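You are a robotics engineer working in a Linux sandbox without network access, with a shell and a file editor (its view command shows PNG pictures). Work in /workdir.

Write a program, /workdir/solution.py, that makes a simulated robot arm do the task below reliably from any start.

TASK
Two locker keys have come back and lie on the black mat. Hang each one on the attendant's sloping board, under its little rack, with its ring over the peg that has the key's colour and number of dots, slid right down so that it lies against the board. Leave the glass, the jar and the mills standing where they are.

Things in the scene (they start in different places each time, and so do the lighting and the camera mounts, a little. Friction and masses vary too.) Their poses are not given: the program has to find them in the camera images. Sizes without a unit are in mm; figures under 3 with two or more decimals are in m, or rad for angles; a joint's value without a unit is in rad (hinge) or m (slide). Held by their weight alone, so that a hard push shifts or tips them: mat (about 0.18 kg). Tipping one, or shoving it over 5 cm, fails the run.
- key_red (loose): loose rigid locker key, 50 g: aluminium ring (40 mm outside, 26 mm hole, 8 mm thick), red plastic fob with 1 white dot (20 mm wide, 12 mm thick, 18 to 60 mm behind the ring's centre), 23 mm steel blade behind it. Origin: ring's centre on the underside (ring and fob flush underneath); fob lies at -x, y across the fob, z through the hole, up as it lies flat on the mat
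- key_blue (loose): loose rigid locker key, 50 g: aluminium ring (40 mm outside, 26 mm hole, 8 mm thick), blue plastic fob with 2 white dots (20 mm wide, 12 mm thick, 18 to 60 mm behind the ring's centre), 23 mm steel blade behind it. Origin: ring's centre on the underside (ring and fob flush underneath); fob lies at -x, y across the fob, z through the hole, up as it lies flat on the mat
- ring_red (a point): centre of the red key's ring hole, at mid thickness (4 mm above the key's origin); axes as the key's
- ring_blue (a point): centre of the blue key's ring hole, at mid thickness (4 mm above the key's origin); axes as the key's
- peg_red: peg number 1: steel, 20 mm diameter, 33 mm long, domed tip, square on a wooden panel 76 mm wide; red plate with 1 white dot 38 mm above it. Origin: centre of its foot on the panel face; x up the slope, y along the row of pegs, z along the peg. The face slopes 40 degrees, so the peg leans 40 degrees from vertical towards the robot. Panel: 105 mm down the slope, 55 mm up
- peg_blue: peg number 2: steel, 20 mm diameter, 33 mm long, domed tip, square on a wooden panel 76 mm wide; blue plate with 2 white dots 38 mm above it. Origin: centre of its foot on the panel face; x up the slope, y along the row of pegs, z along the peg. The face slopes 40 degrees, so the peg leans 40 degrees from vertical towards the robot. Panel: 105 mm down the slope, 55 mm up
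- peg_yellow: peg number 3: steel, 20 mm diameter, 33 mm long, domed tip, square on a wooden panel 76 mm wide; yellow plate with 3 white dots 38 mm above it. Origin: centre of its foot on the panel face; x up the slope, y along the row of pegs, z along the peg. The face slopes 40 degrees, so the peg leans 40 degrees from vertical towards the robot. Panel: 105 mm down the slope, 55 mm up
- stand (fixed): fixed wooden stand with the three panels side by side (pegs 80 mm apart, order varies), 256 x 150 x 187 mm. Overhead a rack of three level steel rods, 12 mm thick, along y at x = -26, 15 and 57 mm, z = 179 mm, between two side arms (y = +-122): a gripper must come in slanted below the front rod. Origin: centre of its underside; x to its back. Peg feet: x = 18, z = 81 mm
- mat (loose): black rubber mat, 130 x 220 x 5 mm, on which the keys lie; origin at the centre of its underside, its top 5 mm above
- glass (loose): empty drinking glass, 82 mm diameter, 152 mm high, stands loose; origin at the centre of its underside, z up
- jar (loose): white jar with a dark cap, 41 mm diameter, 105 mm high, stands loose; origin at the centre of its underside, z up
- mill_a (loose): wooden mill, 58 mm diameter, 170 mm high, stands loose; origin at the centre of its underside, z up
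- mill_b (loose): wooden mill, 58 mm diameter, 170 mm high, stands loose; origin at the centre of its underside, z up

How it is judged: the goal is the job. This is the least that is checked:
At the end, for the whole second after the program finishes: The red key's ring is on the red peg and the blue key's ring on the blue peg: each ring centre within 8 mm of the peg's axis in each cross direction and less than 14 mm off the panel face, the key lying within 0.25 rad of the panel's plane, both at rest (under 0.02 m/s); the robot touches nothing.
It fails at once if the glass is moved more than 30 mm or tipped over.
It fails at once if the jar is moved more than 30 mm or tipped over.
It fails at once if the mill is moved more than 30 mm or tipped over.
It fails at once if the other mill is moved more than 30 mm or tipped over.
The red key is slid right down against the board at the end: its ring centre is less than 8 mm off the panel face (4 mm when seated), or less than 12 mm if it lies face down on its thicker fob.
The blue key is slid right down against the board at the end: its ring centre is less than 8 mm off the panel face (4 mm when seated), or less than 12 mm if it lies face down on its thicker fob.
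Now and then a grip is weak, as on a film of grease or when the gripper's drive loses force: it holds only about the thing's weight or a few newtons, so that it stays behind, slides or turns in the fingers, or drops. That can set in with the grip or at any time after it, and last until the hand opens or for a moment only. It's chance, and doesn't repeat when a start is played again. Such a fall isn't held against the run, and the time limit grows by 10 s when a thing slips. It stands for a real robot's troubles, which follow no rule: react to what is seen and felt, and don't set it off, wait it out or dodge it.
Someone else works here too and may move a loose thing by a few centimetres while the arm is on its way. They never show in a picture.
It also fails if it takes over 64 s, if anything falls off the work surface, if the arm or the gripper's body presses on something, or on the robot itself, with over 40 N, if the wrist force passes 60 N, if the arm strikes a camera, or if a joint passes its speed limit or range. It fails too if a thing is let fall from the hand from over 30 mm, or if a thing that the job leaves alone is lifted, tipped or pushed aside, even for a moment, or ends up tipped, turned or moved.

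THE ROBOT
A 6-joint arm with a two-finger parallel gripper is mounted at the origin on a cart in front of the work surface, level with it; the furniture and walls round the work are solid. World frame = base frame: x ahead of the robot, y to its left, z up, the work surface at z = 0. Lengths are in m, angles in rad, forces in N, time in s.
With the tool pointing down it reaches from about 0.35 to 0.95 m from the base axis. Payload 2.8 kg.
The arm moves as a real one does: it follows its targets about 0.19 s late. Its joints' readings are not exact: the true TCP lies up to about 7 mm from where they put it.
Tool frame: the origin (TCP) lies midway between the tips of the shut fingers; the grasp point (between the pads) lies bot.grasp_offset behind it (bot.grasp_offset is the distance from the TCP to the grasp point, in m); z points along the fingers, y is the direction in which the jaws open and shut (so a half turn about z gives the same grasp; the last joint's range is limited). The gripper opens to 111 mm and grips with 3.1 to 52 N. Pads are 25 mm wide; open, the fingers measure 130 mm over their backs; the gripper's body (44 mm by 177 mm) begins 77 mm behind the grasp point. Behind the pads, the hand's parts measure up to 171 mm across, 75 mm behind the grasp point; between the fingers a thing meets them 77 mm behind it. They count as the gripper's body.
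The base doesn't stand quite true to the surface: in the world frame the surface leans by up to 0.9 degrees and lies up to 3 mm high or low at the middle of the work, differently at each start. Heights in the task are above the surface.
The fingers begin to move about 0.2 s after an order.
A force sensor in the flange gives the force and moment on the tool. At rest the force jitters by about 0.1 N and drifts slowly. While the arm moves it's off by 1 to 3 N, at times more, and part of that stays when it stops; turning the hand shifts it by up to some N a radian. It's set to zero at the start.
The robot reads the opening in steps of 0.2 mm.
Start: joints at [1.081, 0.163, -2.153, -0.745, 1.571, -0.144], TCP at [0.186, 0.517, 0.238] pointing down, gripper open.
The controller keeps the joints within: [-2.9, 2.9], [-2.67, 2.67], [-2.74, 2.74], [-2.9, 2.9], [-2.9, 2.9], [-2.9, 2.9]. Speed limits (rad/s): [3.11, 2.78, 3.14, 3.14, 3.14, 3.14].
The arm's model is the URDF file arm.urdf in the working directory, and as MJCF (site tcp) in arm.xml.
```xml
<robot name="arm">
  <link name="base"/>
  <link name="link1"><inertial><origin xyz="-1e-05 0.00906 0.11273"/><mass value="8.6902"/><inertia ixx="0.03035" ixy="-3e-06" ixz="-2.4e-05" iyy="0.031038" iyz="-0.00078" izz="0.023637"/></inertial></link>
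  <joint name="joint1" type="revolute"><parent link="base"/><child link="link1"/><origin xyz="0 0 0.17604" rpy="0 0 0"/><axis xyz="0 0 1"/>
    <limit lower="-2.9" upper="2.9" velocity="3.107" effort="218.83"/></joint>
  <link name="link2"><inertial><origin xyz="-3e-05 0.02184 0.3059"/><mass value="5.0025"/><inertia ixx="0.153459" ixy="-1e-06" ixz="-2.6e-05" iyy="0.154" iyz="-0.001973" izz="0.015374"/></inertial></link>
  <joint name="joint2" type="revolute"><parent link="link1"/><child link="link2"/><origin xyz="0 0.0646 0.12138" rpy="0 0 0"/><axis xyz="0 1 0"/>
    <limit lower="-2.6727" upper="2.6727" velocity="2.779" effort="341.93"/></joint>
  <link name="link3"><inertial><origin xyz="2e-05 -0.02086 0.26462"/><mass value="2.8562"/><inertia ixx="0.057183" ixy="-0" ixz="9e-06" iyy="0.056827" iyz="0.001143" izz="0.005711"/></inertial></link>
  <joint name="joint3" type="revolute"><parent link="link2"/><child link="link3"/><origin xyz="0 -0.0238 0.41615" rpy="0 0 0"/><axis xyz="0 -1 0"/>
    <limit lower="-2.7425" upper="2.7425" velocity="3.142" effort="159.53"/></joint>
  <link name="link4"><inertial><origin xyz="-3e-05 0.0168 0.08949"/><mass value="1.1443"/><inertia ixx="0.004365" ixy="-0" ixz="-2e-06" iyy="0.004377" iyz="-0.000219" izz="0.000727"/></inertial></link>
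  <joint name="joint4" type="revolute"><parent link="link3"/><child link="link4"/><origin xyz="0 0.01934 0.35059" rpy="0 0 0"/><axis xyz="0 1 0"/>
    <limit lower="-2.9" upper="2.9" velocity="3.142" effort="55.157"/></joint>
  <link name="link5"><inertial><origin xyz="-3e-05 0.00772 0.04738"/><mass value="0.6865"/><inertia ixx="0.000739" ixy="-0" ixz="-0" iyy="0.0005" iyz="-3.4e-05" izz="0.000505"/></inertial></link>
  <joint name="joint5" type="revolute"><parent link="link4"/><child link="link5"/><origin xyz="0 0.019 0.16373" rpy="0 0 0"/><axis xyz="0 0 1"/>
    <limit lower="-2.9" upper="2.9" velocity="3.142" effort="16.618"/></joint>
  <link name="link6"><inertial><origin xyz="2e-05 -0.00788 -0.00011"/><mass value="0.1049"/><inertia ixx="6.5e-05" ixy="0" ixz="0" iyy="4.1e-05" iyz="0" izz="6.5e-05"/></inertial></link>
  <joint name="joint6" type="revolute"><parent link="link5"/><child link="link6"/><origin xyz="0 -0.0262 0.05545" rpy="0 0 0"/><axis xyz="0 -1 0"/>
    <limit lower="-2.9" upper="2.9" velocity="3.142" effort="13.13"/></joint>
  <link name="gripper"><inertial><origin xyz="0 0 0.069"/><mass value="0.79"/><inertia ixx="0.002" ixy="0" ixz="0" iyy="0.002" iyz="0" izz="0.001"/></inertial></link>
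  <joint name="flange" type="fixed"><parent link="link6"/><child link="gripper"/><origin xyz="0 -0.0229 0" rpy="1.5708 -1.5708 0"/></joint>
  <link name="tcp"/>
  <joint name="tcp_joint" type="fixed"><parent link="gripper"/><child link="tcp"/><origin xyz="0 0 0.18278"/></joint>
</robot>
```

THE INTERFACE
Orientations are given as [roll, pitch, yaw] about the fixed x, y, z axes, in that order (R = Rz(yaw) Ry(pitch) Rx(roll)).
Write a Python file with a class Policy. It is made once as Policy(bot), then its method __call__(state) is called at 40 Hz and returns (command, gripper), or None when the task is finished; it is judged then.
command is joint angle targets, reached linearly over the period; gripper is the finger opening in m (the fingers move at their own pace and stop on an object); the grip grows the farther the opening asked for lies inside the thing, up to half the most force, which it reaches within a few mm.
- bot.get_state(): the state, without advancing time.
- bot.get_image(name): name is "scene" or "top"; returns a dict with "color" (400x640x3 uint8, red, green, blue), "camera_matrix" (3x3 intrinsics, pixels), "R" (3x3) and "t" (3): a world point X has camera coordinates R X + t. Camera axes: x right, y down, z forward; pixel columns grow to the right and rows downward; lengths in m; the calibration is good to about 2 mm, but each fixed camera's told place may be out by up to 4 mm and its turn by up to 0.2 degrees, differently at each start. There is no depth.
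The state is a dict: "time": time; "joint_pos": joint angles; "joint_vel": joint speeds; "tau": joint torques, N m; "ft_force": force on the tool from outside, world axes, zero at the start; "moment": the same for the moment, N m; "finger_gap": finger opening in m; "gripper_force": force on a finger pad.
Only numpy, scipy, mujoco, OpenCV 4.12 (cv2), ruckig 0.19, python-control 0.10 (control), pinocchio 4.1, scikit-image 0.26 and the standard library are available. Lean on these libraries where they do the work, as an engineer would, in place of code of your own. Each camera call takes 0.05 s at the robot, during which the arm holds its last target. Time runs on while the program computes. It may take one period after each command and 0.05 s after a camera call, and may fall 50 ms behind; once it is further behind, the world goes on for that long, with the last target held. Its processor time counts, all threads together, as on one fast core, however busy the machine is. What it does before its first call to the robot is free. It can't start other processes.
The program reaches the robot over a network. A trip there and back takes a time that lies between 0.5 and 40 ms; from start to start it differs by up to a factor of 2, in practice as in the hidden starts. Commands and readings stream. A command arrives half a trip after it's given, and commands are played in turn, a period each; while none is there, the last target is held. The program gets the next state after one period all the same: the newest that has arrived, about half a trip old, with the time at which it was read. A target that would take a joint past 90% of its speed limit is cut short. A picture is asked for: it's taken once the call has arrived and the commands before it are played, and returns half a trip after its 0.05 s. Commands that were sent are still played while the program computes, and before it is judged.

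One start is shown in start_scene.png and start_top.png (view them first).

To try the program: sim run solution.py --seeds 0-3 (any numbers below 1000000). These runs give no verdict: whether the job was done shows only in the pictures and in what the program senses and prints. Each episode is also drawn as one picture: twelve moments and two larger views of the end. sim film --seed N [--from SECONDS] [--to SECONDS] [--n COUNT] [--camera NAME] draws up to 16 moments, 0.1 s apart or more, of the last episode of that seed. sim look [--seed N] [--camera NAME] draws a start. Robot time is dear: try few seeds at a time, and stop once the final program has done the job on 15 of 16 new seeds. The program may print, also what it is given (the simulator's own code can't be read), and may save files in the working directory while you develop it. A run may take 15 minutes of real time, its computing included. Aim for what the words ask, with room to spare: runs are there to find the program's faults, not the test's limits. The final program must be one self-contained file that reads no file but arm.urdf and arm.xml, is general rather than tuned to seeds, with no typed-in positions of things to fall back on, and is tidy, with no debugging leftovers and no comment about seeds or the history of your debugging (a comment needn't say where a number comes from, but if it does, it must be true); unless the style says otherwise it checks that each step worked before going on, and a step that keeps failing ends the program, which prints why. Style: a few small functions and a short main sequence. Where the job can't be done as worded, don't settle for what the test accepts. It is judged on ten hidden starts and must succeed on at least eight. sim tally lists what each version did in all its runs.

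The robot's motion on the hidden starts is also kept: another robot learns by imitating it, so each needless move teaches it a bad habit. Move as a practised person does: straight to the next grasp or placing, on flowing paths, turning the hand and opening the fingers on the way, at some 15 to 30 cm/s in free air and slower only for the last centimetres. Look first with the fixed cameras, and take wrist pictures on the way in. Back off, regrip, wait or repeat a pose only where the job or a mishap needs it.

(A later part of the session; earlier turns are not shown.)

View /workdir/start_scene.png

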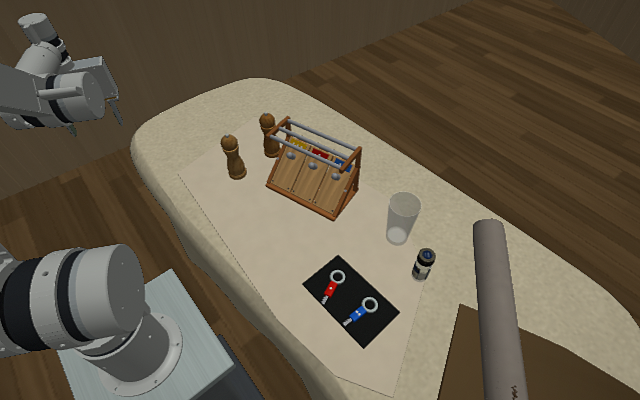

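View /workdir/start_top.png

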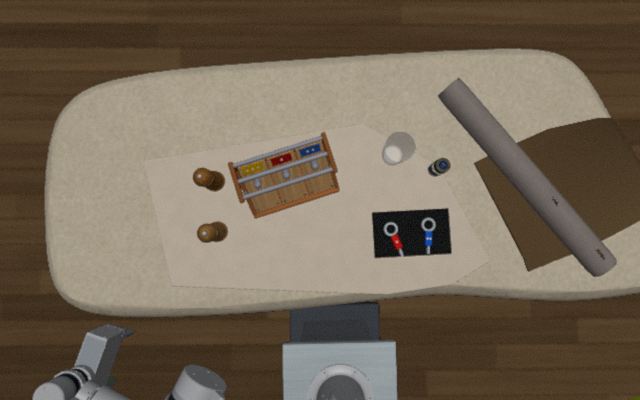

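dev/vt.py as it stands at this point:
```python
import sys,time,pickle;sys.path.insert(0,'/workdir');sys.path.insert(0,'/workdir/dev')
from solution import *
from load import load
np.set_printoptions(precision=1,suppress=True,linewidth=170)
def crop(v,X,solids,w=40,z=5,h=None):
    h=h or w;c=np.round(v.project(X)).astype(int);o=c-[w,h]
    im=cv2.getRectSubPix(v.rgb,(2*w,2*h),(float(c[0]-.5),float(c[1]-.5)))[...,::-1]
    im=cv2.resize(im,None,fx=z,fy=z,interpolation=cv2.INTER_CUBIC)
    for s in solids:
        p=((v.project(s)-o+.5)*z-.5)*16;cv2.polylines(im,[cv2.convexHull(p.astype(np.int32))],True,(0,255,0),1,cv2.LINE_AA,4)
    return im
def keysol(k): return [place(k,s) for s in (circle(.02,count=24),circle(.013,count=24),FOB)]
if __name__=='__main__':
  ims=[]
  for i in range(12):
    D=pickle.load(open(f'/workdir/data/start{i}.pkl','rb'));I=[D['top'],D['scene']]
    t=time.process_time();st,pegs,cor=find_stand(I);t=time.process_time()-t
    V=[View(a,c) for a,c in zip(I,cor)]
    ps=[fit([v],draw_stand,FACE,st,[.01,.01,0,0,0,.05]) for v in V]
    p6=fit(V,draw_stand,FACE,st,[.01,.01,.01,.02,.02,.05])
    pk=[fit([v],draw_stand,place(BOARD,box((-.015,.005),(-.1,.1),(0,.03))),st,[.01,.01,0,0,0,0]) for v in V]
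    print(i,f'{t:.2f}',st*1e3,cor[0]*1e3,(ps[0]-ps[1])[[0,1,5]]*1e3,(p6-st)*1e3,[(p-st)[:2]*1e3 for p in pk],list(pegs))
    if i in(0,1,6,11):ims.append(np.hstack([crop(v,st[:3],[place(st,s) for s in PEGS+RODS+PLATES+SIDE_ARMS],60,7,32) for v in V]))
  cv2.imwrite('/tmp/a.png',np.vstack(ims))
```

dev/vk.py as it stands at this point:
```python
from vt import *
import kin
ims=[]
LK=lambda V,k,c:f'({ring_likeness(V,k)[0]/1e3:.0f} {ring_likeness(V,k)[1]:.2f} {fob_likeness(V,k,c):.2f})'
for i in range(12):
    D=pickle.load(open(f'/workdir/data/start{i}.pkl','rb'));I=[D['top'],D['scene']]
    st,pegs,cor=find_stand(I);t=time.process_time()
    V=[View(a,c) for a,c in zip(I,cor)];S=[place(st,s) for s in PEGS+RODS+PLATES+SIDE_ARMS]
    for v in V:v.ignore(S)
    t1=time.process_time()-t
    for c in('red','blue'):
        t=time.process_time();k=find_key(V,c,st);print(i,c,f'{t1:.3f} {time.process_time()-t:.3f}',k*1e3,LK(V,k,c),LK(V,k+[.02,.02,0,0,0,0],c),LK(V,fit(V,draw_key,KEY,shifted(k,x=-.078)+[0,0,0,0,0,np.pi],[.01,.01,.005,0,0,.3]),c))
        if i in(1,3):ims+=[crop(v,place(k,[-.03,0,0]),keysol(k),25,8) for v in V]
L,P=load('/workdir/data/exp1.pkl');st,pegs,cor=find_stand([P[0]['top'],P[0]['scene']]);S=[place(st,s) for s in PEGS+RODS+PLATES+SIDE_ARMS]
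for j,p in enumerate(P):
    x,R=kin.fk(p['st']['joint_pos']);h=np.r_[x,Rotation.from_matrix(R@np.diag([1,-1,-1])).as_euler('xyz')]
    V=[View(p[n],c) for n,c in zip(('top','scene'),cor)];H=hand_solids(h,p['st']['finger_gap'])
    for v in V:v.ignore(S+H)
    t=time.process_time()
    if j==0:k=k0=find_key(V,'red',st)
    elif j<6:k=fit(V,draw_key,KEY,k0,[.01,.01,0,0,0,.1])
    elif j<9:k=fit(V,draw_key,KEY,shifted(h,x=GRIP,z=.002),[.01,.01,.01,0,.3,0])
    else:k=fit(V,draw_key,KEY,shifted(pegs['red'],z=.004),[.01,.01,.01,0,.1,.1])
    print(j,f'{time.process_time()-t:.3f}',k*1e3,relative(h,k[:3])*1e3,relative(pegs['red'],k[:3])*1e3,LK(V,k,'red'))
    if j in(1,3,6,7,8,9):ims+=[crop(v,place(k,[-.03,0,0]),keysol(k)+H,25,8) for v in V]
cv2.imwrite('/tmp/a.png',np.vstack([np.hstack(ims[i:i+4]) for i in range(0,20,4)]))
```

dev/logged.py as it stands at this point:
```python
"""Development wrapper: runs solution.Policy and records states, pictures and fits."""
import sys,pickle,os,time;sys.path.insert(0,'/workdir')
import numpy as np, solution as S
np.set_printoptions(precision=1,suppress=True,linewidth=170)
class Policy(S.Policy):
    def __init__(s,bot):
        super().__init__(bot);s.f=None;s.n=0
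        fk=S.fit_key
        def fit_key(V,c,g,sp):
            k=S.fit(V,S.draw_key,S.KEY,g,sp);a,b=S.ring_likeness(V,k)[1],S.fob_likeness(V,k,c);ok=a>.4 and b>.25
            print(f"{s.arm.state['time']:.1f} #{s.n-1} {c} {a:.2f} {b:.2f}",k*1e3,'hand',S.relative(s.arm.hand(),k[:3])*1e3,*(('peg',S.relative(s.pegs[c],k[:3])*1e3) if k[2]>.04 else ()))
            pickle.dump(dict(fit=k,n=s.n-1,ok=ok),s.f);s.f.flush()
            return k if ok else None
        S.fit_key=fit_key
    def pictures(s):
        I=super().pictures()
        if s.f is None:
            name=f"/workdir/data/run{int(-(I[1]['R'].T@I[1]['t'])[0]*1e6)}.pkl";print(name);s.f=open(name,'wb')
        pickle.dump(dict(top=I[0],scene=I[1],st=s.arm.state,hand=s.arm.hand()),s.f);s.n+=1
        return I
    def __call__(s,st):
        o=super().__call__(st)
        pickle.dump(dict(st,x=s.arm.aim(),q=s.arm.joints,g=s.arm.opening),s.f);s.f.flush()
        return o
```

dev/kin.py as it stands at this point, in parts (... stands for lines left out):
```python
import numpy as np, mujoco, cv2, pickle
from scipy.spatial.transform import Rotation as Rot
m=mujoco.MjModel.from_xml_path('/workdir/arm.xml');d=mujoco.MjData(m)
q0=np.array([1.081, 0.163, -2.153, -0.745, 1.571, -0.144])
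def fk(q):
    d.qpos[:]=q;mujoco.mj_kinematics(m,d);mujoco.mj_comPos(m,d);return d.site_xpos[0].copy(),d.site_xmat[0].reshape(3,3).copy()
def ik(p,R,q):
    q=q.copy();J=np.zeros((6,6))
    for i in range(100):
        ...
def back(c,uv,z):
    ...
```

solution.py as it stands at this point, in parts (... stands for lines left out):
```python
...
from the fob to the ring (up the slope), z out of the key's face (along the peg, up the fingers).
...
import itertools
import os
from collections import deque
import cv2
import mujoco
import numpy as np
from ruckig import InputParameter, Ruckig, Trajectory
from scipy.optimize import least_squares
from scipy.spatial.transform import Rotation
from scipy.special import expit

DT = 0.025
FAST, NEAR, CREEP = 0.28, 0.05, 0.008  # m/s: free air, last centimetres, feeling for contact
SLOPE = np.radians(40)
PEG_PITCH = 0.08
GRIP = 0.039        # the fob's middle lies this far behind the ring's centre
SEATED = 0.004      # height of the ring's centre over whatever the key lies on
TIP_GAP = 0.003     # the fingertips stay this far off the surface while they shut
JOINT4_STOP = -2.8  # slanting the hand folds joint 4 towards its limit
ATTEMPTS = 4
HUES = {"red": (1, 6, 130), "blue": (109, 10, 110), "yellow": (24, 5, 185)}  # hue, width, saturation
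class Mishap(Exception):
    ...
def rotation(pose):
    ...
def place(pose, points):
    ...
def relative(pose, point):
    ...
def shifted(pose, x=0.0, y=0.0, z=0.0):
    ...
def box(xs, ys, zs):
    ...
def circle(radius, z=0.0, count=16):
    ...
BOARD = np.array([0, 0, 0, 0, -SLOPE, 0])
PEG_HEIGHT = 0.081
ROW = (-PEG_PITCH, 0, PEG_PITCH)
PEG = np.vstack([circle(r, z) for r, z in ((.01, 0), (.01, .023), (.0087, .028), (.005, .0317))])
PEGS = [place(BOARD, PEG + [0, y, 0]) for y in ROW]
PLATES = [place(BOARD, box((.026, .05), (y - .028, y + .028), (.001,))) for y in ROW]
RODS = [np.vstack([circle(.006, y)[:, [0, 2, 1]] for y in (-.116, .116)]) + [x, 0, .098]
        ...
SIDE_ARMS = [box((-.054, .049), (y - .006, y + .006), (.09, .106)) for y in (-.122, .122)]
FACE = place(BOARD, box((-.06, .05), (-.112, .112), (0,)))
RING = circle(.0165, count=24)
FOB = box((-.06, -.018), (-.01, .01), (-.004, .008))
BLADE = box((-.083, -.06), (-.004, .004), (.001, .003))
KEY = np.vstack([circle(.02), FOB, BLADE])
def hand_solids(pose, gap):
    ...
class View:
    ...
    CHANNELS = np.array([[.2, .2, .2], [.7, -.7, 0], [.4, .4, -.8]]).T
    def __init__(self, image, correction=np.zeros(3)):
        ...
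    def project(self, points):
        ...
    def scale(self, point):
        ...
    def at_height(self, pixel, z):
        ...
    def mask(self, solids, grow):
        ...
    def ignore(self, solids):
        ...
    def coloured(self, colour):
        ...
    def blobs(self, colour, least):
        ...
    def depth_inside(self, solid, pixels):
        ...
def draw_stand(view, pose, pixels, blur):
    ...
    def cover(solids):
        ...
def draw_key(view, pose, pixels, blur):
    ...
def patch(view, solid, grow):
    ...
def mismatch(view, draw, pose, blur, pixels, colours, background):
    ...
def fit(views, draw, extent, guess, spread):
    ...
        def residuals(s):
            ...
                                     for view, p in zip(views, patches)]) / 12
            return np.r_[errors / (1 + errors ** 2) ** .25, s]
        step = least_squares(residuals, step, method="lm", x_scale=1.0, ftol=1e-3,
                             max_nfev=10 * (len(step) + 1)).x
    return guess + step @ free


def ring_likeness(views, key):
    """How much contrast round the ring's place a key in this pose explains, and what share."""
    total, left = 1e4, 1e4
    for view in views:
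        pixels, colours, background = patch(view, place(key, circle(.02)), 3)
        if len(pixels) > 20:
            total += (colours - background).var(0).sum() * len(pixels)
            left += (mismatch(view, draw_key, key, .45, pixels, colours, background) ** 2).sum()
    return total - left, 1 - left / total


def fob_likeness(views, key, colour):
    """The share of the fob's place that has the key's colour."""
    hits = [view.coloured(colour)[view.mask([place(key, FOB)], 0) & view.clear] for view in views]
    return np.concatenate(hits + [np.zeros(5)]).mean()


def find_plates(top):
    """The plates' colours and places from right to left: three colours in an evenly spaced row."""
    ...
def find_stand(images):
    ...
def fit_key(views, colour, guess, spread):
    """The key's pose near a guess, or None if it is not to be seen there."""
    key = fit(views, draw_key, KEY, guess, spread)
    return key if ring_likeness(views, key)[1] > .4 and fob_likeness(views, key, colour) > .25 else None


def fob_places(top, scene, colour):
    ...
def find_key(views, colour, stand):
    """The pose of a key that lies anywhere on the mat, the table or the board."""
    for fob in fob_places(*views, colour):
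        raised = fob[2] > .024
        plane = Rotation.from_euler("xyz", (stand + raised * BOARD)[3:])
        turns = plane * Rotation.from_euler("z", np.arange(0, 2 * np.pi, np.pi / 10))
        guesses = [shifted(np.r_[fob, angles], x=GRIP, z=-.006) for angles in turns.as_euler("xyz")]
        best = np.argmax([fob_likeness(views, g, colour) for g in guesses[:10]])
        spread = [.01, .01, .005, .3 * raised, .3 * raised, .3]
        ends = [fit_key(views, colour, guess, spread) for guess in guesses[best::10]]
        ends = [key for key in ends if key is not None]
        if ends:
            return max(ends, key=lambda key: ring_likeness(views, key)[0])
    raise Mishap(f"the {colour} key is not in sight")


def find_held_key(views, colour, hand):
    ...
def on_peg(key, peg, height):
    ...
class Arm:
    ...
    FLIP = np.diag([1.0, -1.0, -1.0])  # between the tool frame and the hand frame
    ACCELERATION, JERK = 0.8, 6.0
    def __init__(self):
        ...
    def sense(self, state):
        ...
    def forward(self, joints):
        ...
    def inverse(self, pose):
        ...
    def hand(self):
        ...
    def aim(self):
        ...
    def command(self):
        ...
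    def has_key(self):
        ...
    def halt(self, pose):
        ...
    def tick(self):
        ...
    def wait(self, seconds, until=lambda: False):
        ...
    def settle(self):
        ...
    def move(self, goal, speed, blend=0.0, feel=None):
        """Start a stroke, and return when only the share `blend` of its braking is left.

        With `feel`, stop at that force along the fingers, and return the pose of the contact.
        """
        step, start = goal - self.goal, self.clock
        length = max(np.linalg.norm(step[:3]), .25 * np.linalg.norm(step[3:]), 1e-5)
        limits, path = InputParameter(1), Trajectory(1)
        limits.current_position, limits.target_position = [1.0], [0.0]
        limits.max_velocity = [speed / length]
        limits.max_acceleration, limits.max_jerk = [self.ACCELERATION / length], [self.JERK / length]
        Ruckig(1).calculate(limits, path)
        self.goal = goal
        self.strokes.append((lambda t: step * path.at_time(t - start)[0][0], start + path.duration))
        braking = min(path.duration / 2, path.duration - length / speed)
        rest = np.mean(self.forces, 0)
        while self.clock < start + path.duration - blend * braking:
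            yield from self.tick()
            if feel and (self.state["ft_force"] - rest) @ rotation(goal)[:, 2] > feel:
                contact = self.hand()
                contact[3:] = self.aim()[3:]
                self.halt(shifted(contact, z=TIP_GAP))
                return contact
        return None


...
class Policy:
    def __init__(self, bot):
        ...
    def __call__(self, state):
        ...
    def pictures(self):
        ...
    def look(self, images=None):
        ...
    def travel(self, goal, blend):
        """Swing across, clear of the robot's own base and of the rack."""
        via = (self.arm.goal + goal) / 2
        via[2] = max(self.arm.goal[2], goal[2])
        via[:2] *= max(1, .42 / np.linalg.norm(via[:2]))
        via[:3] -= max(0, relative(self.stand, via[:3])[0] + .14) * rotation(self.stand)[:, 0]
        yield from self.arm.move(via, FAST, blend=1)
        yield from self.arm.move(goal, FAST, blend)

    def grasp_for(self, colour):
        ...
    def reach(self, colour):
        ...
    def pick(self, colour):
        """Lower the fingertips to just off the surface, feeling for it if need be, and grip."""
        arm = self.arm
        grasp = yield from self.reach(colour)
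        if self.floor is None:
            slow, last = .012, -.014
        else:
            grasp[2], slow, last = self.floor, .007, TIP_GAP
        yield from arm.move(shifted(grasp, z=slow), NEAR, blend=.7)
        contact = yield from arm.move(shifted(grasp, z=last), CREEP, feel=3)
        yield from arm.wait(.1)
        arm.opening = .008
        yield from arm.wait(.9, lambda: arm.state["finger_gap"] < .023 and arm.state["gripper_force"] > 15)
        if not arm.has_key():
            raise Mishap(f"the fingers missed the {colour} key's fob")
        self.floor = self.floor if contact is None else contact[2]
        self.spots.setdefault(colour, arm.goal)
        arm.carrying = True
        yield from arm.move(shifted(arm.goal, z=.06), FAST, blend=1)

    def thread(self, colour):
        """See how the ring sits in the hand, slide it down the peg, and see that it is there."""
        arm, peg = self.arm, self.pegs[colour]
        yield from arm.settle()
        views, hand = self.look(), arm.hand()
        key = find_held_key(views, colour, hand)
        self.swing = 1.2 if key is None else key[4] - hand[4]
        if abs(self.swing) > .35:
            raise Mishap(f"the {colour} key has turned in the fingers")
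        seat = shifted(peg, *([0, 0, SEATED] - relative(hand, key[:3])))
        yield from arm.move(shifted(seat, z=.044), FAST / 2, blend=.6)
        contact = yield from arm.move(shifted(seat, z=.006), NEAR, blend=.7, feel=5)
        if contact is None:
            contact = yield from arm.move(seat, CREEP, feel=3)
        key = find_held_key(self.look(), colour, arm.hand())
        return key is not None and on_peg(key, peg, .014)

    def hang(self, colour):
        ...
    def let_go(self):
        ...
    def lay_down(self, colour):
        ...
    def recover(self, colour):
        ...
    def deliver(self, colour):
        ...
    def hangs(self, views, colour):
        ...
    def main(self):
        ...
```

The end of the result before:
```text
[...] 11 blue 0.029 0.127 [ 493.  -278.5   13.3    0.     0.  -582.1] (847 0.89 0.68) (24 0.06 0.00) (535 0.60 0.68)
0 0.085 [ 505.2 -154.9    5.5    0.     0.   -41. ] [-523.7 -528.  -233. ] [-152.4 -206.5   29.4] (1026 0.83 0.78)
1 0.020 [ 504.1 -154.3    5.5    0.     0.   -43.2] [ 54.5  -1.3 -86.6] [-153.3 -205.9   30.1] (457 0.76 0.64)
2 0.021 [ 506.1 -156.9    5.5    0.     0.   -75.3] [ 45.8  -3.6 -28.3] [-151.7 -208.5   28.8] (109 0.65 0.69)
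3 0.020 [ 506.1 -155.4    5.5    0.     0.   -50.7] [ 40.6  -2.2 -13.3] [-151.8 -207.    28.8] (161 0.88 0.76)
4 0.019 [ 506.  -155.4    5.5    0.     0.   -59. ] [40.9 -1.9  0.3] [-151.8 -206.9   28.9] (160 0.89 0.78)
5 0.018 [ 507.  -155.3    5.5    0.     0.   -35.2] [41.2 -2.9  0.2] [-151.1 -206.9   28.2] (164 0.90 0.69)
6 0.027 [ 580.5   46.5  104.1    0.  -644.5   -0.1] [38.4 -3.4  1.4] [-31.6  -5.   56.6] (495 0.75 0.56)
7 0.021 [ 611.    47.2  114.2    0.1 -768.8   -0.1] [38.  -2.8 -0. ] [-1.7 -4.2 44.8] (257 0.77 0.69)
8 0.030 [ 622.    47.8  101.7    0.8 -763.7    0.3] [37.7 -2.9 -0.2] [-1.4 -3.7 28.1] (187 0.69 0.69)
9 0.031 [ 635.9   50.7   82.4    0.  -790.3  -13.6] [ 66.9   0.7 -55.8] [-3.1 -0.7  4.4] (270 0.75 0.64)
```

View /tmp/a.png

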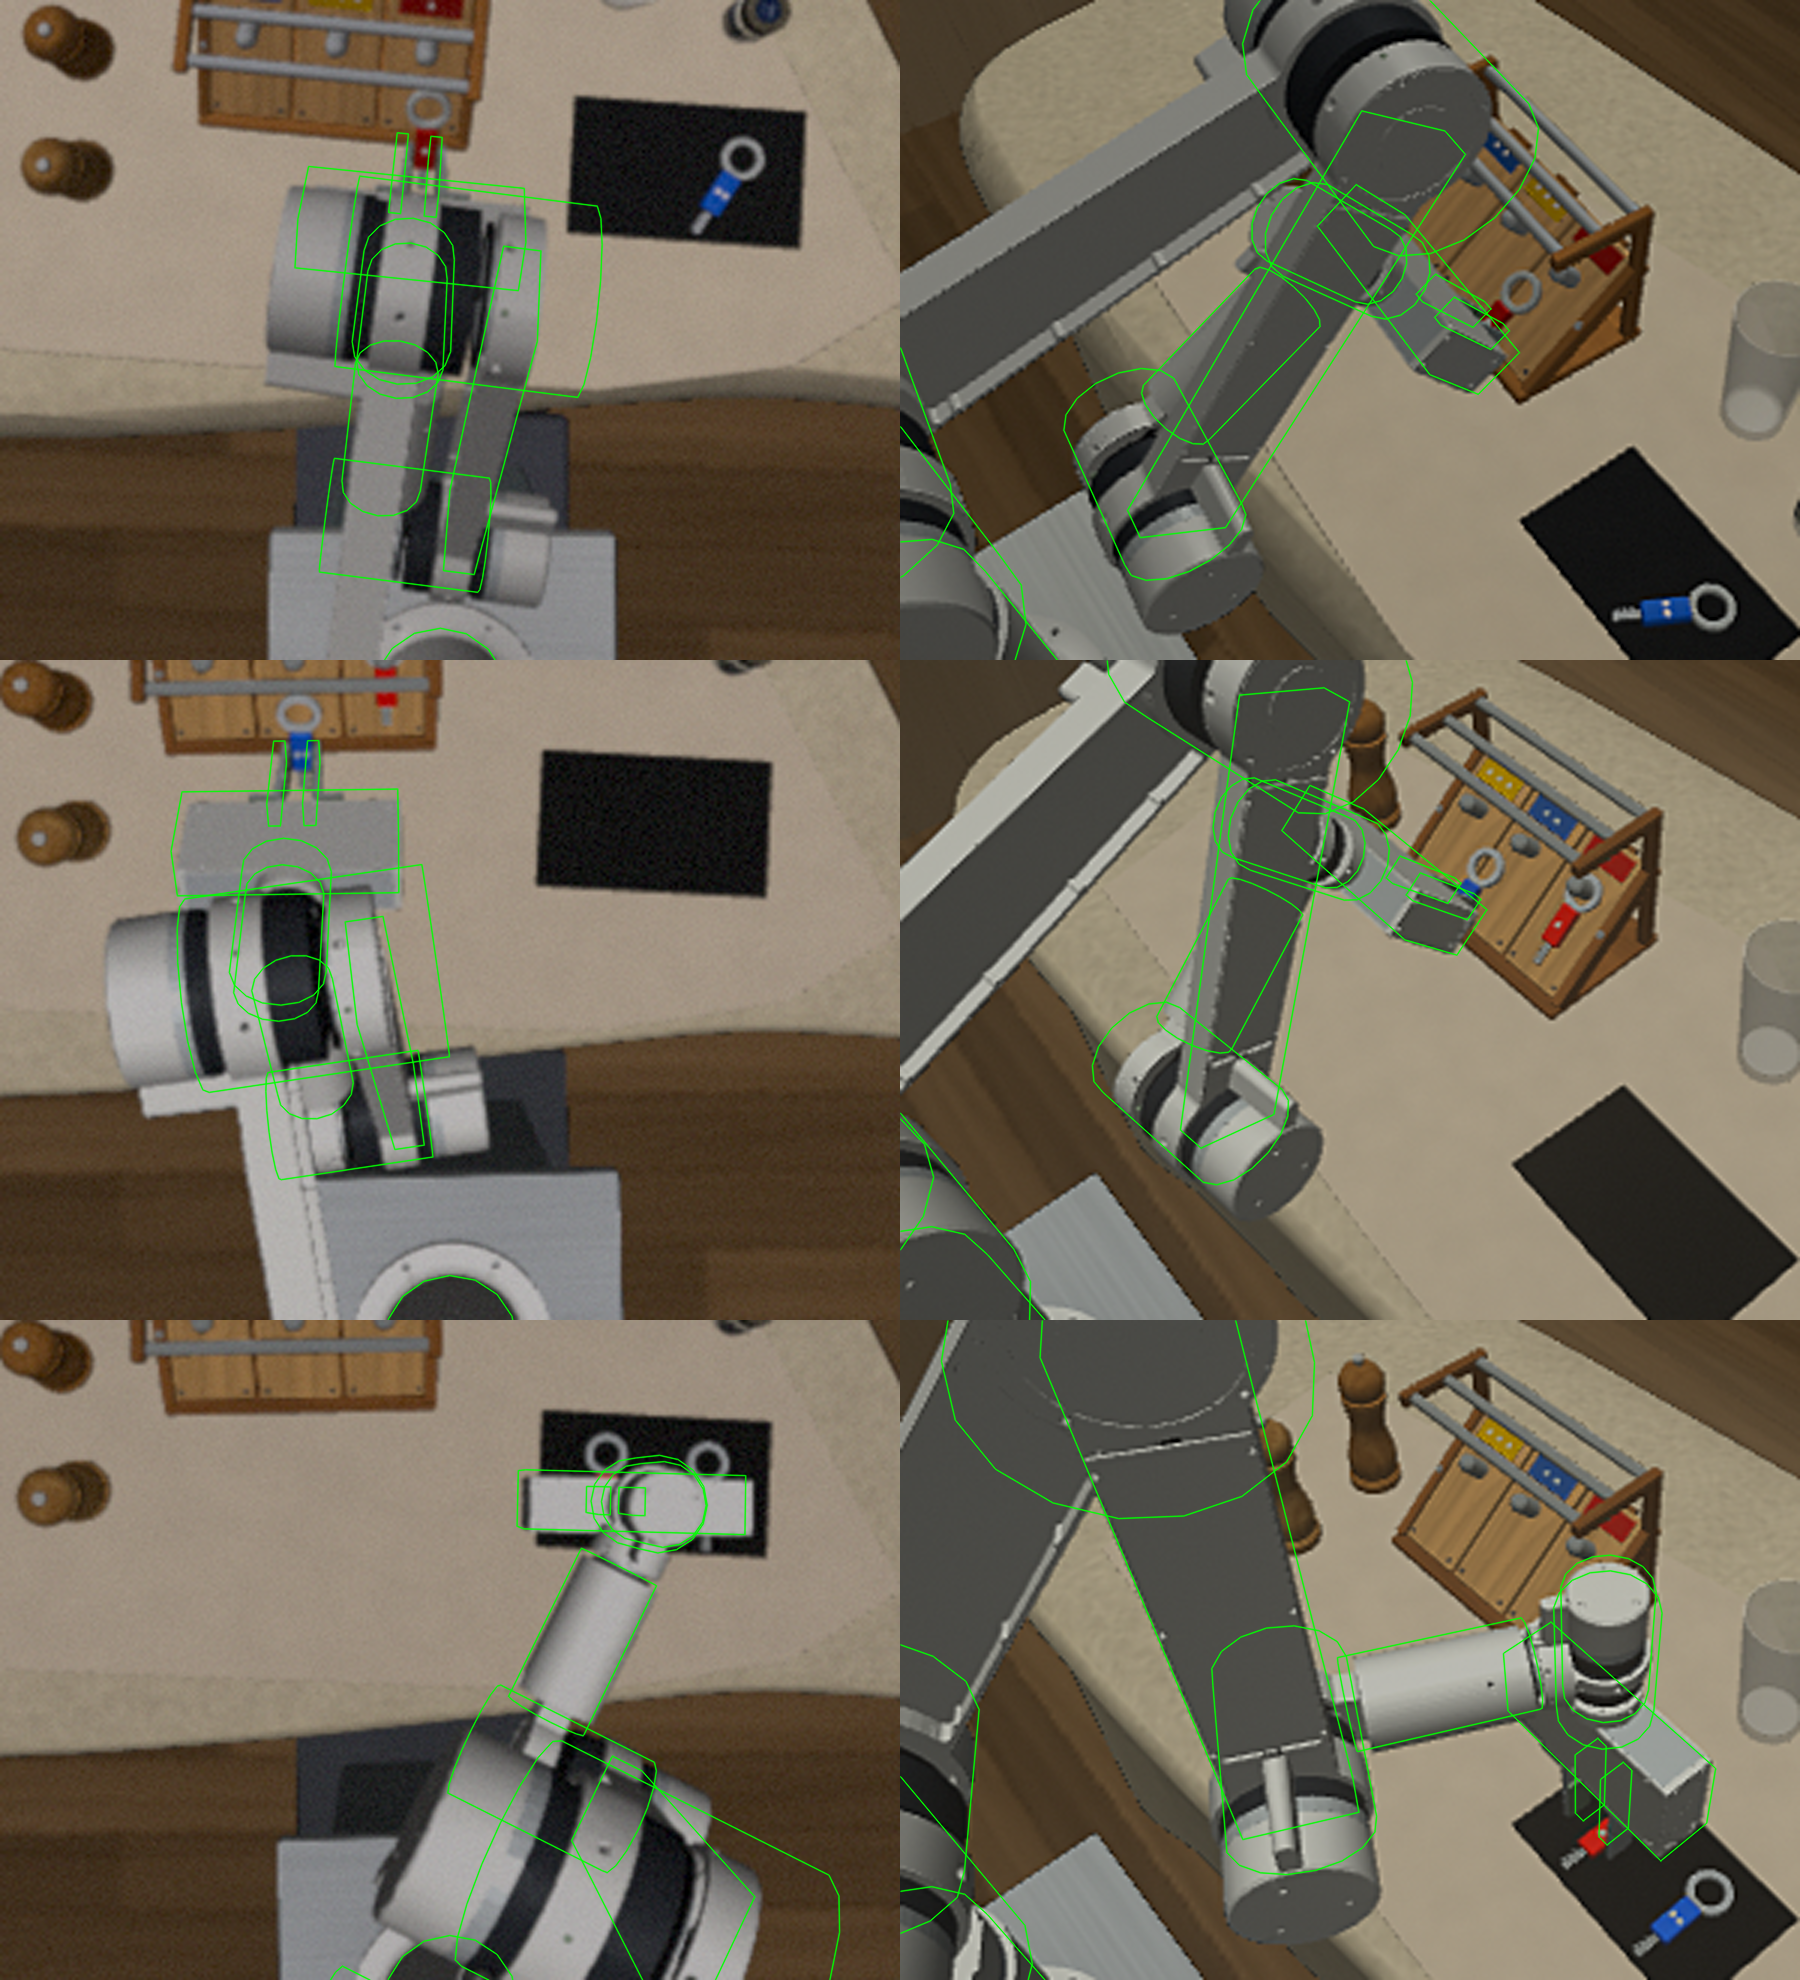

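```bash
cd /workdir/dev; cat > vf.py <<'E'
from vt import *
def prof(V,k):
    out=[]
    for v in V:
        im=(v.rgb@View.CHANNELS).astype('f4')
        def at(r):
            p=v.project(place(k,circle(r,count=24))).astype('f4');return cv2.remap(im,p[None,:,0],p[None,:,1],cv2.INTER_LINEAR)[0]
        a=at(.0165);d=a-at(.008);m=np.median(d,0);out.append(f"{np.median(a,0)} {np.percentile(d@m/(m@m+25),25):.2f}")
    return out
for i in range(12):
    D=pickle.load(open(f'/workdir/data/start{i}.pkl','rb'));I=[D['top'],D['scene']]
    st,pegs,cor=find_stand(I);V=[View(a,c) for a,c in zip(I,cor)];S=[place(st,s) for s in PEGS+RODS+PLATES+SIDE_ARMS]
    for v in V:v.ignore(S)
    for c in('red','blue'):
        k=find_key(V,c,st);k2=fit(V,draw_key,KEY,shifted(k,x=-.078)+[0,0,0,0,0,np.pi],[.01,.01,.005,0,0,.3]);print(i,c,*prof(V,k),'|',*prof(V,k2))
E
python vf.py
```

```text
0 red [96.1  2.3  2.6] 0.96 [102.4  -1.1   4.6] 0.98 | [23.6  6.5  8.3] 0.10 [26.6  1.7  5.9] 0.03
0 blue [96.3  2.1  2.3] 0.96 [101.9  -1.1   4.9] 0.97 | [57.3  2.1  5.5] -0.06 [32.6  2.1  6.1] -0.48
1 red [77.4 -5.6 -1.8] 0.96 [85.4 -5.1  8.9] 0.97 | [16.1  1.4  4.8] 0.13 [12.7  0.7  2.7] -0.03
1 blue [77.5 -5.7 -1.7] 0.96 [85.1 -6.1  8.6] 0.95 | [16.  -0.7  1. ] 0.02 [12.7  0.5  2.4] 0.00
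2 red [12.8  1.8  1.2] -0.04 [10.1 -0.3 -0.1] 0.06 | [83.5 -1.2 -2.7] 0.97 [90.3 -3.8 -1.3] 0.96
2 blue [84.1 -1.4 -2.8] 0.97 [91.6 -3.8 -0.4] 0.99 | [11.3  0.7 -0.8] 0.48 [11.   0.   0.4] -0.04
3 red [84.7 -0.4 -3.1] 0.98 [83.9 -3.6  1.5] 0.98 | [14.9  0.8 -0.1] 0.23 [12.9 -0.8  0.8] -0.05
3 blue [83.  -0.2 -2.7] 0.94 [87.2 -3.7  1.4] 0.98 | [15.2 -0.8 -0.9] 0.17 [13.  -0.8  0.7] -1.01
4 red [80.3  2.6 -2.8] 0.96 [88.7  1.6 -0. ] 0.93 | [ 9.8  0.7 -0.7] 0.32 [21.6  1.8  4.2] -0.02
4 blue [79.2  2.4 -3.1] 0.92 [88.7  1.3 -0.6] 0.94 | [15.2  1.2 -0.8] -0.16 [19.6  1.3  3.4] -0.02
5 red [73.3 -4.8 -6.7] 0.96 [82.7 -6.9 -4.3] 0.91 | [ 9.7  1.  -0.4] 0.31 [ 9.6 -0.3 -0.3] -0.14
5 blue [74.5 -5.2 -7.2] 0.96 [85.6 -7.3 -5.3] 0.95 | [11.3  0.6 -0.4] -0.05 [ 9.5 -0.  -0.5] -0.07
6 red [73.9 -0.1 -2.2] 0.95 [77.3 -1.7  2.4] 0.98 | [43.   7.6 12.7] 0.17 [19.1  2.7  7. ] 0.01
6 blue [73.5 -0.  -2.5] 0.97 [78.3 -1.6  2.4] 0.97 | [23.4  2.   4.1] 0.58 [18.5  1.4  4.1] -0.06
7 red [77.3 -1.1 -2.9] 0.92 [84.8 -2.6  0.8] 0.95 | [16.8  2.6  3.2] -0.46 [19.7  2.   5.2] -0.02
7 blue [77.3 -0.9 -3.1] 0.96 [84.7 -2.5  0.9] 0.97 | [24.9  1.5  2. ] -2.55 [18.8  1.6  4.4] -0.28
8 red [ 89.3  -7.4 -10.5] 0.96 [105.8 -11.7  -8.5] 0.98 | [43.8  3.7  1.6] -0.31 [35.8  1.4  4. ] -0.15
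8 blue [89.  -7.4 -9.9] 0.96 [106.6 -12.2  -9.3] 0.97 | [49.2  1.8 -0.2] -1.76 [25.7  0.7  2.9] -0.04
9 red [75.5  1.6 -1.7] 0.96 [85.2  1.1  1.8] 0.96 | [13.3  1.3  1. ] 0.38 [11.1  0.   0.2] -0.09
9 blue [76.2  1.5 -1.6] 0.96 [84.9  0.8  2. ] 0.96 | [12.3 -0.4 -1.3] 0.38 [11.3 -0.   0.4] -0.10
10 red [92.3 -1.5 -9.8] 0.97 [96.1 -1.7  3.9] 0.98 | [38.6  7.4  8.1] 0.22 [25.3  2.5  6.4] -0.31
10 blue [90.3 -2.  -9.1] 0.95 [94.4 -0.6  4.9] 0.96 | [42.3  3.   5.1] -0.04 [27.9  2.7  7.3] -0.08
11 red [78.  -0.  -0.7] 0.97 [80.2 -1.7  3.4] 0.95 | [15.2  3.   2.4] -0.55 [10.1  0.3  0.5] -0.26
11 blue [77.5 -0.4 -0.9] 0.97 [79.3 -1.4  3.8] 0.97 | [14.9  0.2  0.7] 0.14 [ 9.7 -0.1  0.2] -0.07
```

```bash
cd /workdir; python - <<'E'
s=open('/workdir/solution.py').read()
a=s.index('def ring_likeness');b=s.index('def fob_likeness')
s=s[:a]+'''def ring_likeness(views, key):
    """The share of the ring's place that is bright, evenly coloured and unlike its background."""
    hits = [np.zeros(5)]
    for view in views:
        pixels, colours, background = patch(view, place(key, RING), 1)
        on = abs(view.depth_inside(place(key, RING), pixels)) < .7
        if on.any():
            colours, background = colours[on], background[on]
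            hits.append((colours[:, 0] > 40) & (np.linalg.norm(colours - background, axis=1) > 11)
                        & (np.linalg.norm(colours - np.median(colours, 0), axis=1) < 25))
    return np.concatenate(hits).mean()


'''+s[b:]
s=s.replace("ring_likeness(views, key)[1] > .4","ring_likeness(views, key) > .55").replace("ring_likeness(views, key)[0])","ring_likeness(views, key))")
s=s.replace("DT = 0.025\n","DT = 0.025\nLAG = 0.2           # the arm follows this late\n")
s=s.replace('''        while self.clock < start + path.duration - blend * braking:
''','''        finish = start + path.duration - blend * braking + (LAG if feel and not blend else 0)
        while self.clock < finish:
''')
s=s.replace('''                self.halt(shifted(contact, z=TIP_GAP))
''','''                self.halt(shifted(contact, z=TIP_GAP))
                yield from self.wait(.1)
''')
s=s.replace('''        yield from arm.wait(.1)
        arm.opening = .008''','''        arm.opening = .008''')
s=s.replace('''        contact = yield from arm.move(shifted(seat, z=.006), NEAR, blend=.7, feel=5)
        if contact is None:
            contact = yield from arm.move(seat, CREEP, feel=3)
        key = find_held_key(self.look(), colour, arm.hand())
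        return key is not None and on_peg(key, peg, .014)
''','''        contact = yield from arm.move(shifted(seat, z=.006), NEAR, blend=.1, feel=5)
        key = find_held_key(self.look(), colour, arm.hand())
        if key is None or not on_peg(key, peg, .02):
            return False
        if contact is None:
            yield from arm.move(seat, CREEP, feel=2.5)
        return True
''')
s=s.replace('''        via[2] = max(self.arm.goal[2], goal[2])
''','''        via[2] = max(self.arm.goal[2], goal[2])
        via[5] = self.stand[5] + np.clip(via[5] - self.stand[5], -.3, .3)
''')
open('/workdir/solution.py','w').write(s)
v=open('dev/vk.py').read().replace("{ring_likeness(V,k)[0]/1e3:.0f} {ring_likeness(V,k)[1]:.2f}","{ring_likeness(V,k):.2f}");open('dev/vk.py','w').write(v)
v=open('dev/logged.py').read().replace("S.ring_likeness(V,k)[1],","S.ring_likeness(V,k),").replace("a>.4","a>.55");open('dev/logged.py','w').write(v)
E
cd dev;OMP_NUM_THREADS=1 python vk.py | sed 's/  */ /g'
cat > sweep.py <<'E'
"""Kinematic dry run of the task with perfect vision; reports clearances and joint margins."""
import sys,io,contextlib;sys.path.insert(0,'/workdir')
import numpy as np,mujoco,solution as S
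from multiprocessing import Pool
np.set_printoptions(precision=3,suppress=True,linewidth=170)
X=open('/workdir/arm.xml').read()
def add(X,after,g): i=X.index('>',X.index(after))+1;return X[:i]+g+X[i:]
cy=lambda n,r,a,b:f'<geom name="{n}" type="cylinder" size="{r}" fromto="{a} {b}"/>'
bx=lambda n,p,s,e='0 0 0':f'<geom name="{n}" type="box" pos="{p}" size="{s}" euler="{e}"/>'
X=add(X,'name="link1"',cy('col',.07,'0 0 -.17','0 0 .12')+cy('sh',.075,'0 -.07 .121','0 .1 .121'))
X=add(X,'name="link3"',bx('fore','0 -.032 .17','.037 .013 .18'))
X=add(X,'name="link4"',cy('j4',.046,'0 -.115 0','0 .05 0')+cy('l4',.032,'0 .019 .04','0 .019 .165'))
X=add(X,'name="link6"',cy('wrist',.033,'0 -.04 0','0 .085 0'))
X=add(X,'name="gripper"',bx('body','0 0 .058','.022 .0885 .037')+bx('fing','0 0 .14','.012 .031 .0428')+bx('key','.012 0 .180','.051 .015 .006'))
st=''.join(cy(f'rod{i}',.006,f'{x} -.122 .098',f'{x} .122 .098') for i,x in enumerate((-.044,-.003,.039)))+''.join(bx(f'arm{i}',f'-.002 {y} .098','.052 .006 .008') for i,y in enumerate((-.122,.122)))+'<body euler="0 -.698 0">'+bx('board','-.03 0 -.005','.085 .128 .005')+''.join(cy(f'peg{i}',.01,f'0 {y} 0',f'0 {y} .033') for i,y in enumerate((-.08,0,.08)))+'</body>'
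X=add(X,'<worldbody','<geom name="table" type="plane" size="2 2 1"/>'+cy('mill',.029,'.49 .34 0','.49 .34 .17')+cy('mill2',.029,'.6 .36 0','.6 .36 .17')+cy('glass',.041,'.64 -.17 0','.64 -.17 .152')+cy('jar',.02,'.62 -.28 0','.62 -.28 .105')+f'<body name="stand" mocap="true">{st}</body>')
m=mujoco.MjModel.from_xml_string(X);d=mujoco.MjData(m)
PAIRS={'rack':(['body','wrist','l4','fing'],['rod0','arm0','arm1']),'board':(['body','j4','l4'],['board','peg0','peg1','peg2']),'self':(['j4'],['col','sh']),'table':(['j4'],['table']),'things':(['body','wrist','l4','fing'],['mill','mill2','glass','jar'])}
PAIRS={k:[(m.geom(a).id,m.geom(b).id) for a in A for b in B] for k,(A,B) in PAIRS.items()}
def run(seed,drop=None):
    r=np.random.default_rng(seed);stand=np.array([r.uniform(.595,.675),r.uniform(.07,.15),.081,0,0,r.uniform(-.11,.35)])
    cols=list(r.permutation(['red','blue','yellow']));pegs={c:S.shifted(stand,y=y)+S.BOARD for c,y in zip(cols,S.ROW)}
    x=r.uniform(.465,.52);y=r.uniform(-.24,-.2);keys={c:np.array([x,y+s*.055,.009,0,0,r.uniform(-.7,.7)]) for c,s in(('red',1),('blue',-1))}
    if drop: keys['blue']=drop(r,stand)
    P=S.Policy(None);P.pictures=lambda:None;P.look=lambda i=None:None;P.hangs=lambda v,c:True
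    S.find_stand=lambda i:(stand,pegs,None);S.find_key=lambda v,c,s:keys[c];S.fit_key=lambda v,c,g,s:g;S.on_peg=lambda *a:True
    S.find_held_key=lambda v,c,h,*a:S.shifted(h,x=.039,z=.001)
    q=np.array([1.081,.163,-2.153,-.745,1.571,-.144]);Q=[q]*4;gap=.11;res={k:(9,0) for k in PAIRS};lo=q*1;hi=q*1;vm=0;path=[]
    d.mocap_pos[0]=stand[:3];d.mocap_quat[0]=[np.cos(stand[5]/2),0,0,np.sin(stand[5]/2)];v=q*0;F=np.zeros(3)
    for i in range(2600):
        with contextlib.redirect_stdout(io.StringIO()):
            o=P(dict(time=i/40,joint_pos=q,joint_vel=v,ft_force=F,finger_gap=gap,gripper_force=25*(gap<.021)))
        if o is None:break
        Q.append(o[0]);v=(Q[-4]-q)*.22*40;q=q+v/40;gap=max(.02,gap+np.clip(o[1]-gap,-.003,.003));vm=max(vm,abs(v).max())
        d.qpos[:]=q;mujoco.mj_kinematics(m,d);lo=np.minimum(lo,q);hi=np.maximum(hi,q);p=d.site_xpos[0]
        rel=S.relative(pegs[cols[1]],p);F=np.array([0,0,10.*(p[2]<(.005 if p[1]<-.1 else 0) or (rel[2]<0 and rel[0]>-.105 and abs(rel[1])<.12))]);path.append(p.copy())
        for k,ps in PAIRS.items():
            e=min(mujoco.mj_geomDistance(m,d,a,b,.2,None) for a,b in ps)
            if e<res[k][0]:res[k]=(e,i/40)
    return seed,res,lo,hi,vm,i/40,stand,keys
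def report(R):
    for k in PAIRS:
        w=sorted(R,key=lambda r:r[1][k][0]);print(k,[(r[0],round(r[1][k][0]*1e3),r[1][k][1]) for r in w[:5]],'median',round(w[len(w)//2][1][k][0]*1e3),'hits',sum(r[1][k][0]<.003 for r in R),'/',len(R))
    print(np.min([r[2] for r in R],0),np.max([r[3] for r in R],0),max(r[4] for r in R),max(r[5] for r in R))
if __name__=='__main__':
    with Pool(4) as p:report(p.map(run,range(120)))
E
time OMP_NUM_THREADS=1 python sweep.py
```

```text
0 red 0.030 0.116 [ 488.3 -290.3 4.7 0. 0. 60.7] (0.89 0.73) (0.00 0.10) (0.06 0.72)
0 blue 0.030 0.094 [ 492.1 -184.6 6.4 0. 0. 161.8] (0.93 0.63) (0.05 0.11) (0.09 0.66)
1 red 0.030 0.089 [ 479.7 -180.1 11.9 0. 0. 267.4] (0.91 0.75) (0.00 0.16) (0.00 0.74)
1 blue 0.030 0.116 [ 476.1 -301.2 11.6 0. 0. 616. ] (0.92 0.69) (0.00 0.26) (0.00 0.61)
2 red 0.031 0.099 [ 504.2 -173.6 8.8 0. 0. -286.5] (0.88 0.72) (0.00 0.01) (0.00 0.71)
2 blue 0.031 0.096 [ 511. -290.3 8.2 0. 0. -583.2] (0.92 0.66) (0.18 0.00) (0.00 0.66)
3 red 0.030 0.090 [ 516.1 -172.8 11. 0. 0. 445.8] (0.91 0.73) (0.08 0.20) (0.00 0.76)
3 blue 0.030 0.086 [ 495.8 -278.1 11.4 0. 0. -760.6] (0.95 0.65) (0.00 0.00) (0.00 0.66)
4 red 0.030 0.096 [ 520.1 -188. 9.8 0. 0. 28.1] (0.88 0.73) (0.14 0.07) (0.00 0.73)
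4 blue 0.030 0.101 [ 513.7 -301.3 9.8 0. 0. -175.6] (0.89 0.69) (0.00 0.01) (0.00 0.68)
5 red 0.030 0.094 [ 502. -277.9 3.4 0. 0. 260.5] (0.85 0.76) (0.15 0.16) (0.00 0.76)
5 blue 0.030 0.103 [ 485.7 -157.5 5.9 0. 0. 527.9] (0.90 0.75) (0.00 0.23) (0.00 0.73)
6 red 0.028 0.097 [ 470.1 -156.4 8.3 0. 0. 389.1] (0.93 0.76) (0.03 0.18) (0.04 0.74)
6 blue 0.028 0.087 [ 484.1 -268.1 6.8 0. 0. -484.7] (0.94 0.65) (0.03 0.00) (0.01 0.66)
7 red 0.028 0.080 [ 505.2 -154.9 5.5 0. 0. -41. ] (0.92 0.78) (0.01 0.08) (0.01 0.77)
7 blue 0.028 0.098 [ 495.3 -250.9 3.8 0. 0. -49.9] (0.93 0.72) (0.00 0.07) (0.00 0.71)
8 red 0.029 0.093 [ 484.3 -172.7 13.2 0. 0. -599.9] (0.94 0.72) (0.04 0.00) (0.07 0.73)
8 blue 0.029 0.095 [ 494.3 -282.1 13.1 0. 0. 240.4] (0.93 0.66) (0.02 0.11) (0.05 0.66)
9 red 0.028 0.088 [ 511.9 -293.6 13.9 0. 0. 486.9] (0.91 0.75) (0.09 0.22) (0.00 0.74)
9 blue 0.028 0.083 [ 513.6 -178.9 12.9 0. 0. 546. ] (0.91 0.73) (0.05 0.23) (0.00 0.71)
10 red 0.029 0.115 [ 474.7 -254.7 6.5 0. 0. -180.3] (0.91 0.71) (0.02 0.02) (0.06 0.75)
10 blue 0.029 0.093 [ 467.3 -138.7 8.2 0. 0. 319.2] (0.91 0.64) (0.06 0.14) (0.02 0.64)
11 red 0.028 0.096 [ 506.9 -174.7 12.6 0. 0. 66.1] (0.90 0.68) (0.00 0.10) (0.00 0.67)
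11 blue 0.028 0.116 [ 493. -278.5 13.3 0. 0. -582.1] (0.92 0.68) (0.00 0.00) (0.00 0.68)
0 0.080 [ 505.2 -154.9 5.5 0. 0. -41. ] [-523.7 -528. -233. ] [-152.4 -206.5 29.4] (0.92 0.78)
1 0.019 [ 504.1 -154.3 5.5 0. 0. -43.2] [ 54.5 -1.3 -86.6] [-153.3 -205.9 30.1] (0.74 0.64)
2 0.021 [ 506.1 -156.9 5.5 0. 0. -75.3] [ 45.8 -3.6 -28.3] [-151.7 -208.5 28.8] (0.38 0.69)
3 0.019 [ 506.1 -155.4 5.5 0. 0. -50.7] [ 40.6 -2.2 -13.3] [-151.8 -207. 28.8] (0.87 0.76)
4 0.018 [ 506. -155.4 5.5 0. 0. -59. ] [40.9 -1.9 0.3] [-151.8 -206.9 28.9] (0.86 0.78)
5 0.018 [ 507. -155.3 5.5 0. 0. -35.2] [41.2 -2.9 0.2] [-151.1 -206.9 28.2] (0.88 0.69)
6 0.028 [ 580.5 46.5 104.1 0. -644.5 -0.1] [38.4 -3.4 1.4] [-31.6 -5. 56.6] (0.91 0.56)
7 0.023 [ 611. 47.2 114.2 0.1 -768.8 -0.1] [38. -2.8 -0. ] [-1.7 -4.2 44.8] (0.77 0.69)
8 0.034 [ 622. 47.8 101.7 0.8 -763.7 0.3] [37.7 -2.9 -0.2] [-1.4 -3.7 28.1] (0.79 0.69)
9 0.033 [ 635.9 50.7 82.4 0. -790.3 -13.6] [ 66.9 0.7 -55.8] [-3.1 -0.7 4.4] (0.78 0.64)
rack [(33, -173, 6.675), (0, 0, 6.575), (1, 0, 7.55), (2, 0, 3.2), (3, 0, 3.575)] median 0 hits 120 / 120
board [(89, -138, 17.3), (10, -124, 9.05), (23, -93, 19.65), (0, 0, 3.075), (1, 0, 6.925)] median 0 hits 120 / 120
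self [(34, 47, 12.025), (3, 48, 11.875), (112, 50, 15.925), (113, 51, 16.1), (53, 52, 16.475)] median 81 hits 0 / 120
table [(12, 49, 20.075), (88, 49, 10.625), (67, 49, 19.175), (108, 49, 20.15), (25, 49, 10.575)] median 49 hits 0 / 120
things [(105, -18, 11.4), (98, -10, 8.475), (63, -10, 11.475), (12, -6, 11.25), (59, -3, 20.5)] median 48 hits 9 / 120
[-0.773 -0.154 -2.691 -2.833  1.295 -1.429] [ 1.081  1.301 -1.998 -0.745  1.998  0.345] 2.1210354200473116 21.575

real	0m11.600s
user	0m37.948s
sys	0m0.127s
```

```bash
cd /workdir/dev; python - <<'E'
s=open('sweep.py').read()
s=s.replace("def run(seed",'''def pts(g):
    z=m.geom_size[g]
    if m.geom_type[g]==0:return np.array([[x,y,0] for x in np.arange(.1,.5,.02) for y in np.arange(-.2,.2,.02)])
    if m.geom_type[g]==5:return np.vstack([S.circle(z[0],h,12 if z[0]<.015 else 24) for h in np.linspace(-z[1],z[1],int(z[1]/.005)+2)])
    return S.box(*[np.linspace(-a,a,int(a/.006)+2) for a in z])
PT={g:pts(g) for g in range(m.ngeom)}
def dist(a,b):
    if np.linalg.norm(d.geom_xpos[a]-d.geom_xpos[b])>m.geom_rbound[a]+m.geom_rbound[b]+.06 and m.geom_type[b]:return .2
    p=(PT[b]@d.geom_xmat[b].reshape(3,3).T+d.geom_xpos[b]-d.geom_xpos[a])@d.geom_xmat[a].reshape(3,3);z=m.geom_size[a]
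    e=abs(p)-z if m.geom_type[a]==6 else np.c_[np.hypot(p[:,0],p[:,1])-z[0],abs(p[:,2])-z[1]]
    return (np.linalg.norm(np.maximum(e,0),axis=1)+np.minimum(e.max(1),0)).min()
def run(seed''').replace("mujoco.mj_geomDistance(m,d,a,b,.2,None)","dist(a,b)").replace("for k,ps in PAIRS.items():\n            e","for k,ps in PAIRS.items() if i%2 else ():\n            e")
s=s.replace("'things':(['body','wrist','l4','fing'],['mill','mill2','glass','jar'])","'mills':(['body','wrist','l4','fing'],['mill','mill2']),'things':(['body','wrist','l4','fing'],['glass','jar'])")
open('sweep.py','w').write(s)
E
time OMP_NUM_THREADS=1 python sweep.py
python - <<'E'
from vt import *
for i in range(12):
    D=pickle.load(open(f'/workdir/data/start{i}.pkl','rb'));st,pegs,cor=find_stand([D['top'],D['scene']]);v=View(D['top'],cor[0])
    h,s,val=v.hsv;mk=((s>110)&(val<130)&(h>8)&(h<25)).astype('u1');mk=cv2.morphologyEx(mk,cv2.MORPH_OPEN,np.ones((9,9)))
    k,l,sta,ce=cv2.connectedComponentsWithStats(mk);o=[v.at_height(c,.075)[:2] for c,a in zip(ce,sta) if 150<a[4]<700 and 180<c[0]<260 and c[1]<270]
    left=shifted(st,y=.08);print(i,left[[0,1,5]]*1e3,[(a*1e3,relative(left,np.r_[a,0])[:2]*1e3) for a in o])
E
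```

```text
rack [(41, 33, 11.125), (82, 33, 10.875), (98, 33, 11.025), (64, 33, 11.325), (66, 33, 10.875)] median 33 hits 0 / 120
board [(119, 58, 10.825), (74, 58, 19.425), (50, 58, 10.525), (76, 58, 19.625), (64, 58, 20.375)] median 58 hits 0 / 120
self [(34, 47, 12.025), (3, 48, 11.875), (112, 50, 15.925), (113, 51, 16.075), (53, 52, 16.475)] median 81 hits 0 / 120
table [(88, 49, 10.625), (25, 49, 10.575), (67, 49, 19.175), (94, 49, 10.725), (54, 49, 19.725)] median 49 hits 0 / 120
mills [(105, -17, 8.575), (63, -10, 11.475), (98, -8, 8.425), (12, -6, 11.225), (59, -2, 20.475)] median 60 hits 9 / 120
things [(56, 14, 10.625), (79, 15, 19.825), (10, 25, 16.725), (4, 33, 16.125), (117, 36, 9.875)] median 76 hits 0 / 120
[-0.773 -0.154 -2.691 -2.833  1.295 -1.429] [ 1.081  1.301 -1.998 -0.745  1.998  0.345] 2.1210354200473116 21.575
0 [653.9 160.5 -99.4] [(array([607.7, 332.3]), array([-62.9, 166.4])), (array([487.3, 337.3]), array([-183.3,  159.4]))]
1 [608.5 220.1 325. ] [(array([599.7, 326.9]), array([ 25.7, 104. ])), (array([469.1, 328. ]), array([-97.7, 146.8]))]
2 [621.9 163.9 -61.9] [(array([610.4, 347.9]), array([-22.8, 183. ])), (array([479.2, 343.3]), array([-153.5,  170.3]))]
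3 [588.  157.7 160.4] [(array([599.7, 337.4]), array([ 40.3, 175.5])), (array([475.6, 325.4]), array([-84.2, 183.5]))]
4 [668.5 182.1 -64.7] [(array([588.3, 335.7]), array([-90. , 148.1])), (array([469. , 334.7]), array([-209. ,  139.4]))]
5 [652.3 204.5  24.2] [(array([588.3, 326.3]), array([-61. , 123.3])), (array([458.8, 345.7]), array([-190. ,  145.9]))]
6 [634.3 172.   70.2] []
7 [641.3 211.4  -1.3] [(array([596.9, 344.1]), array([-44.6, 132.7])), (array([479.3, 326.9]), array([-162.1,  115.3]))]
8 [602.2 218.4 254.2] [(array([608.4, 320.6]), array([31.7, 97.3])), (array([480.5, 323.9]), array([-91.2, 132.7]))]
9 [641.  167.4 251.4] [(array([604.4, 328.2]), array([  4.5, 164.9])), (array([462.6, 335.6]), array([-130.9,  207.4]))]
10 [672.1 158.5 -36.6] [(array([594.3, 322.4]), array([-83.7, 160.9]))]
11 [607.5 176.8 -90.1] [(array([592. , 334.4]), array([-29.6, 155.5])), (array([476.5, 326.8]), array([-144. ,  137.5]))]

real	0m17.388s
user	1m2.441s
sys	0m0.184s
```

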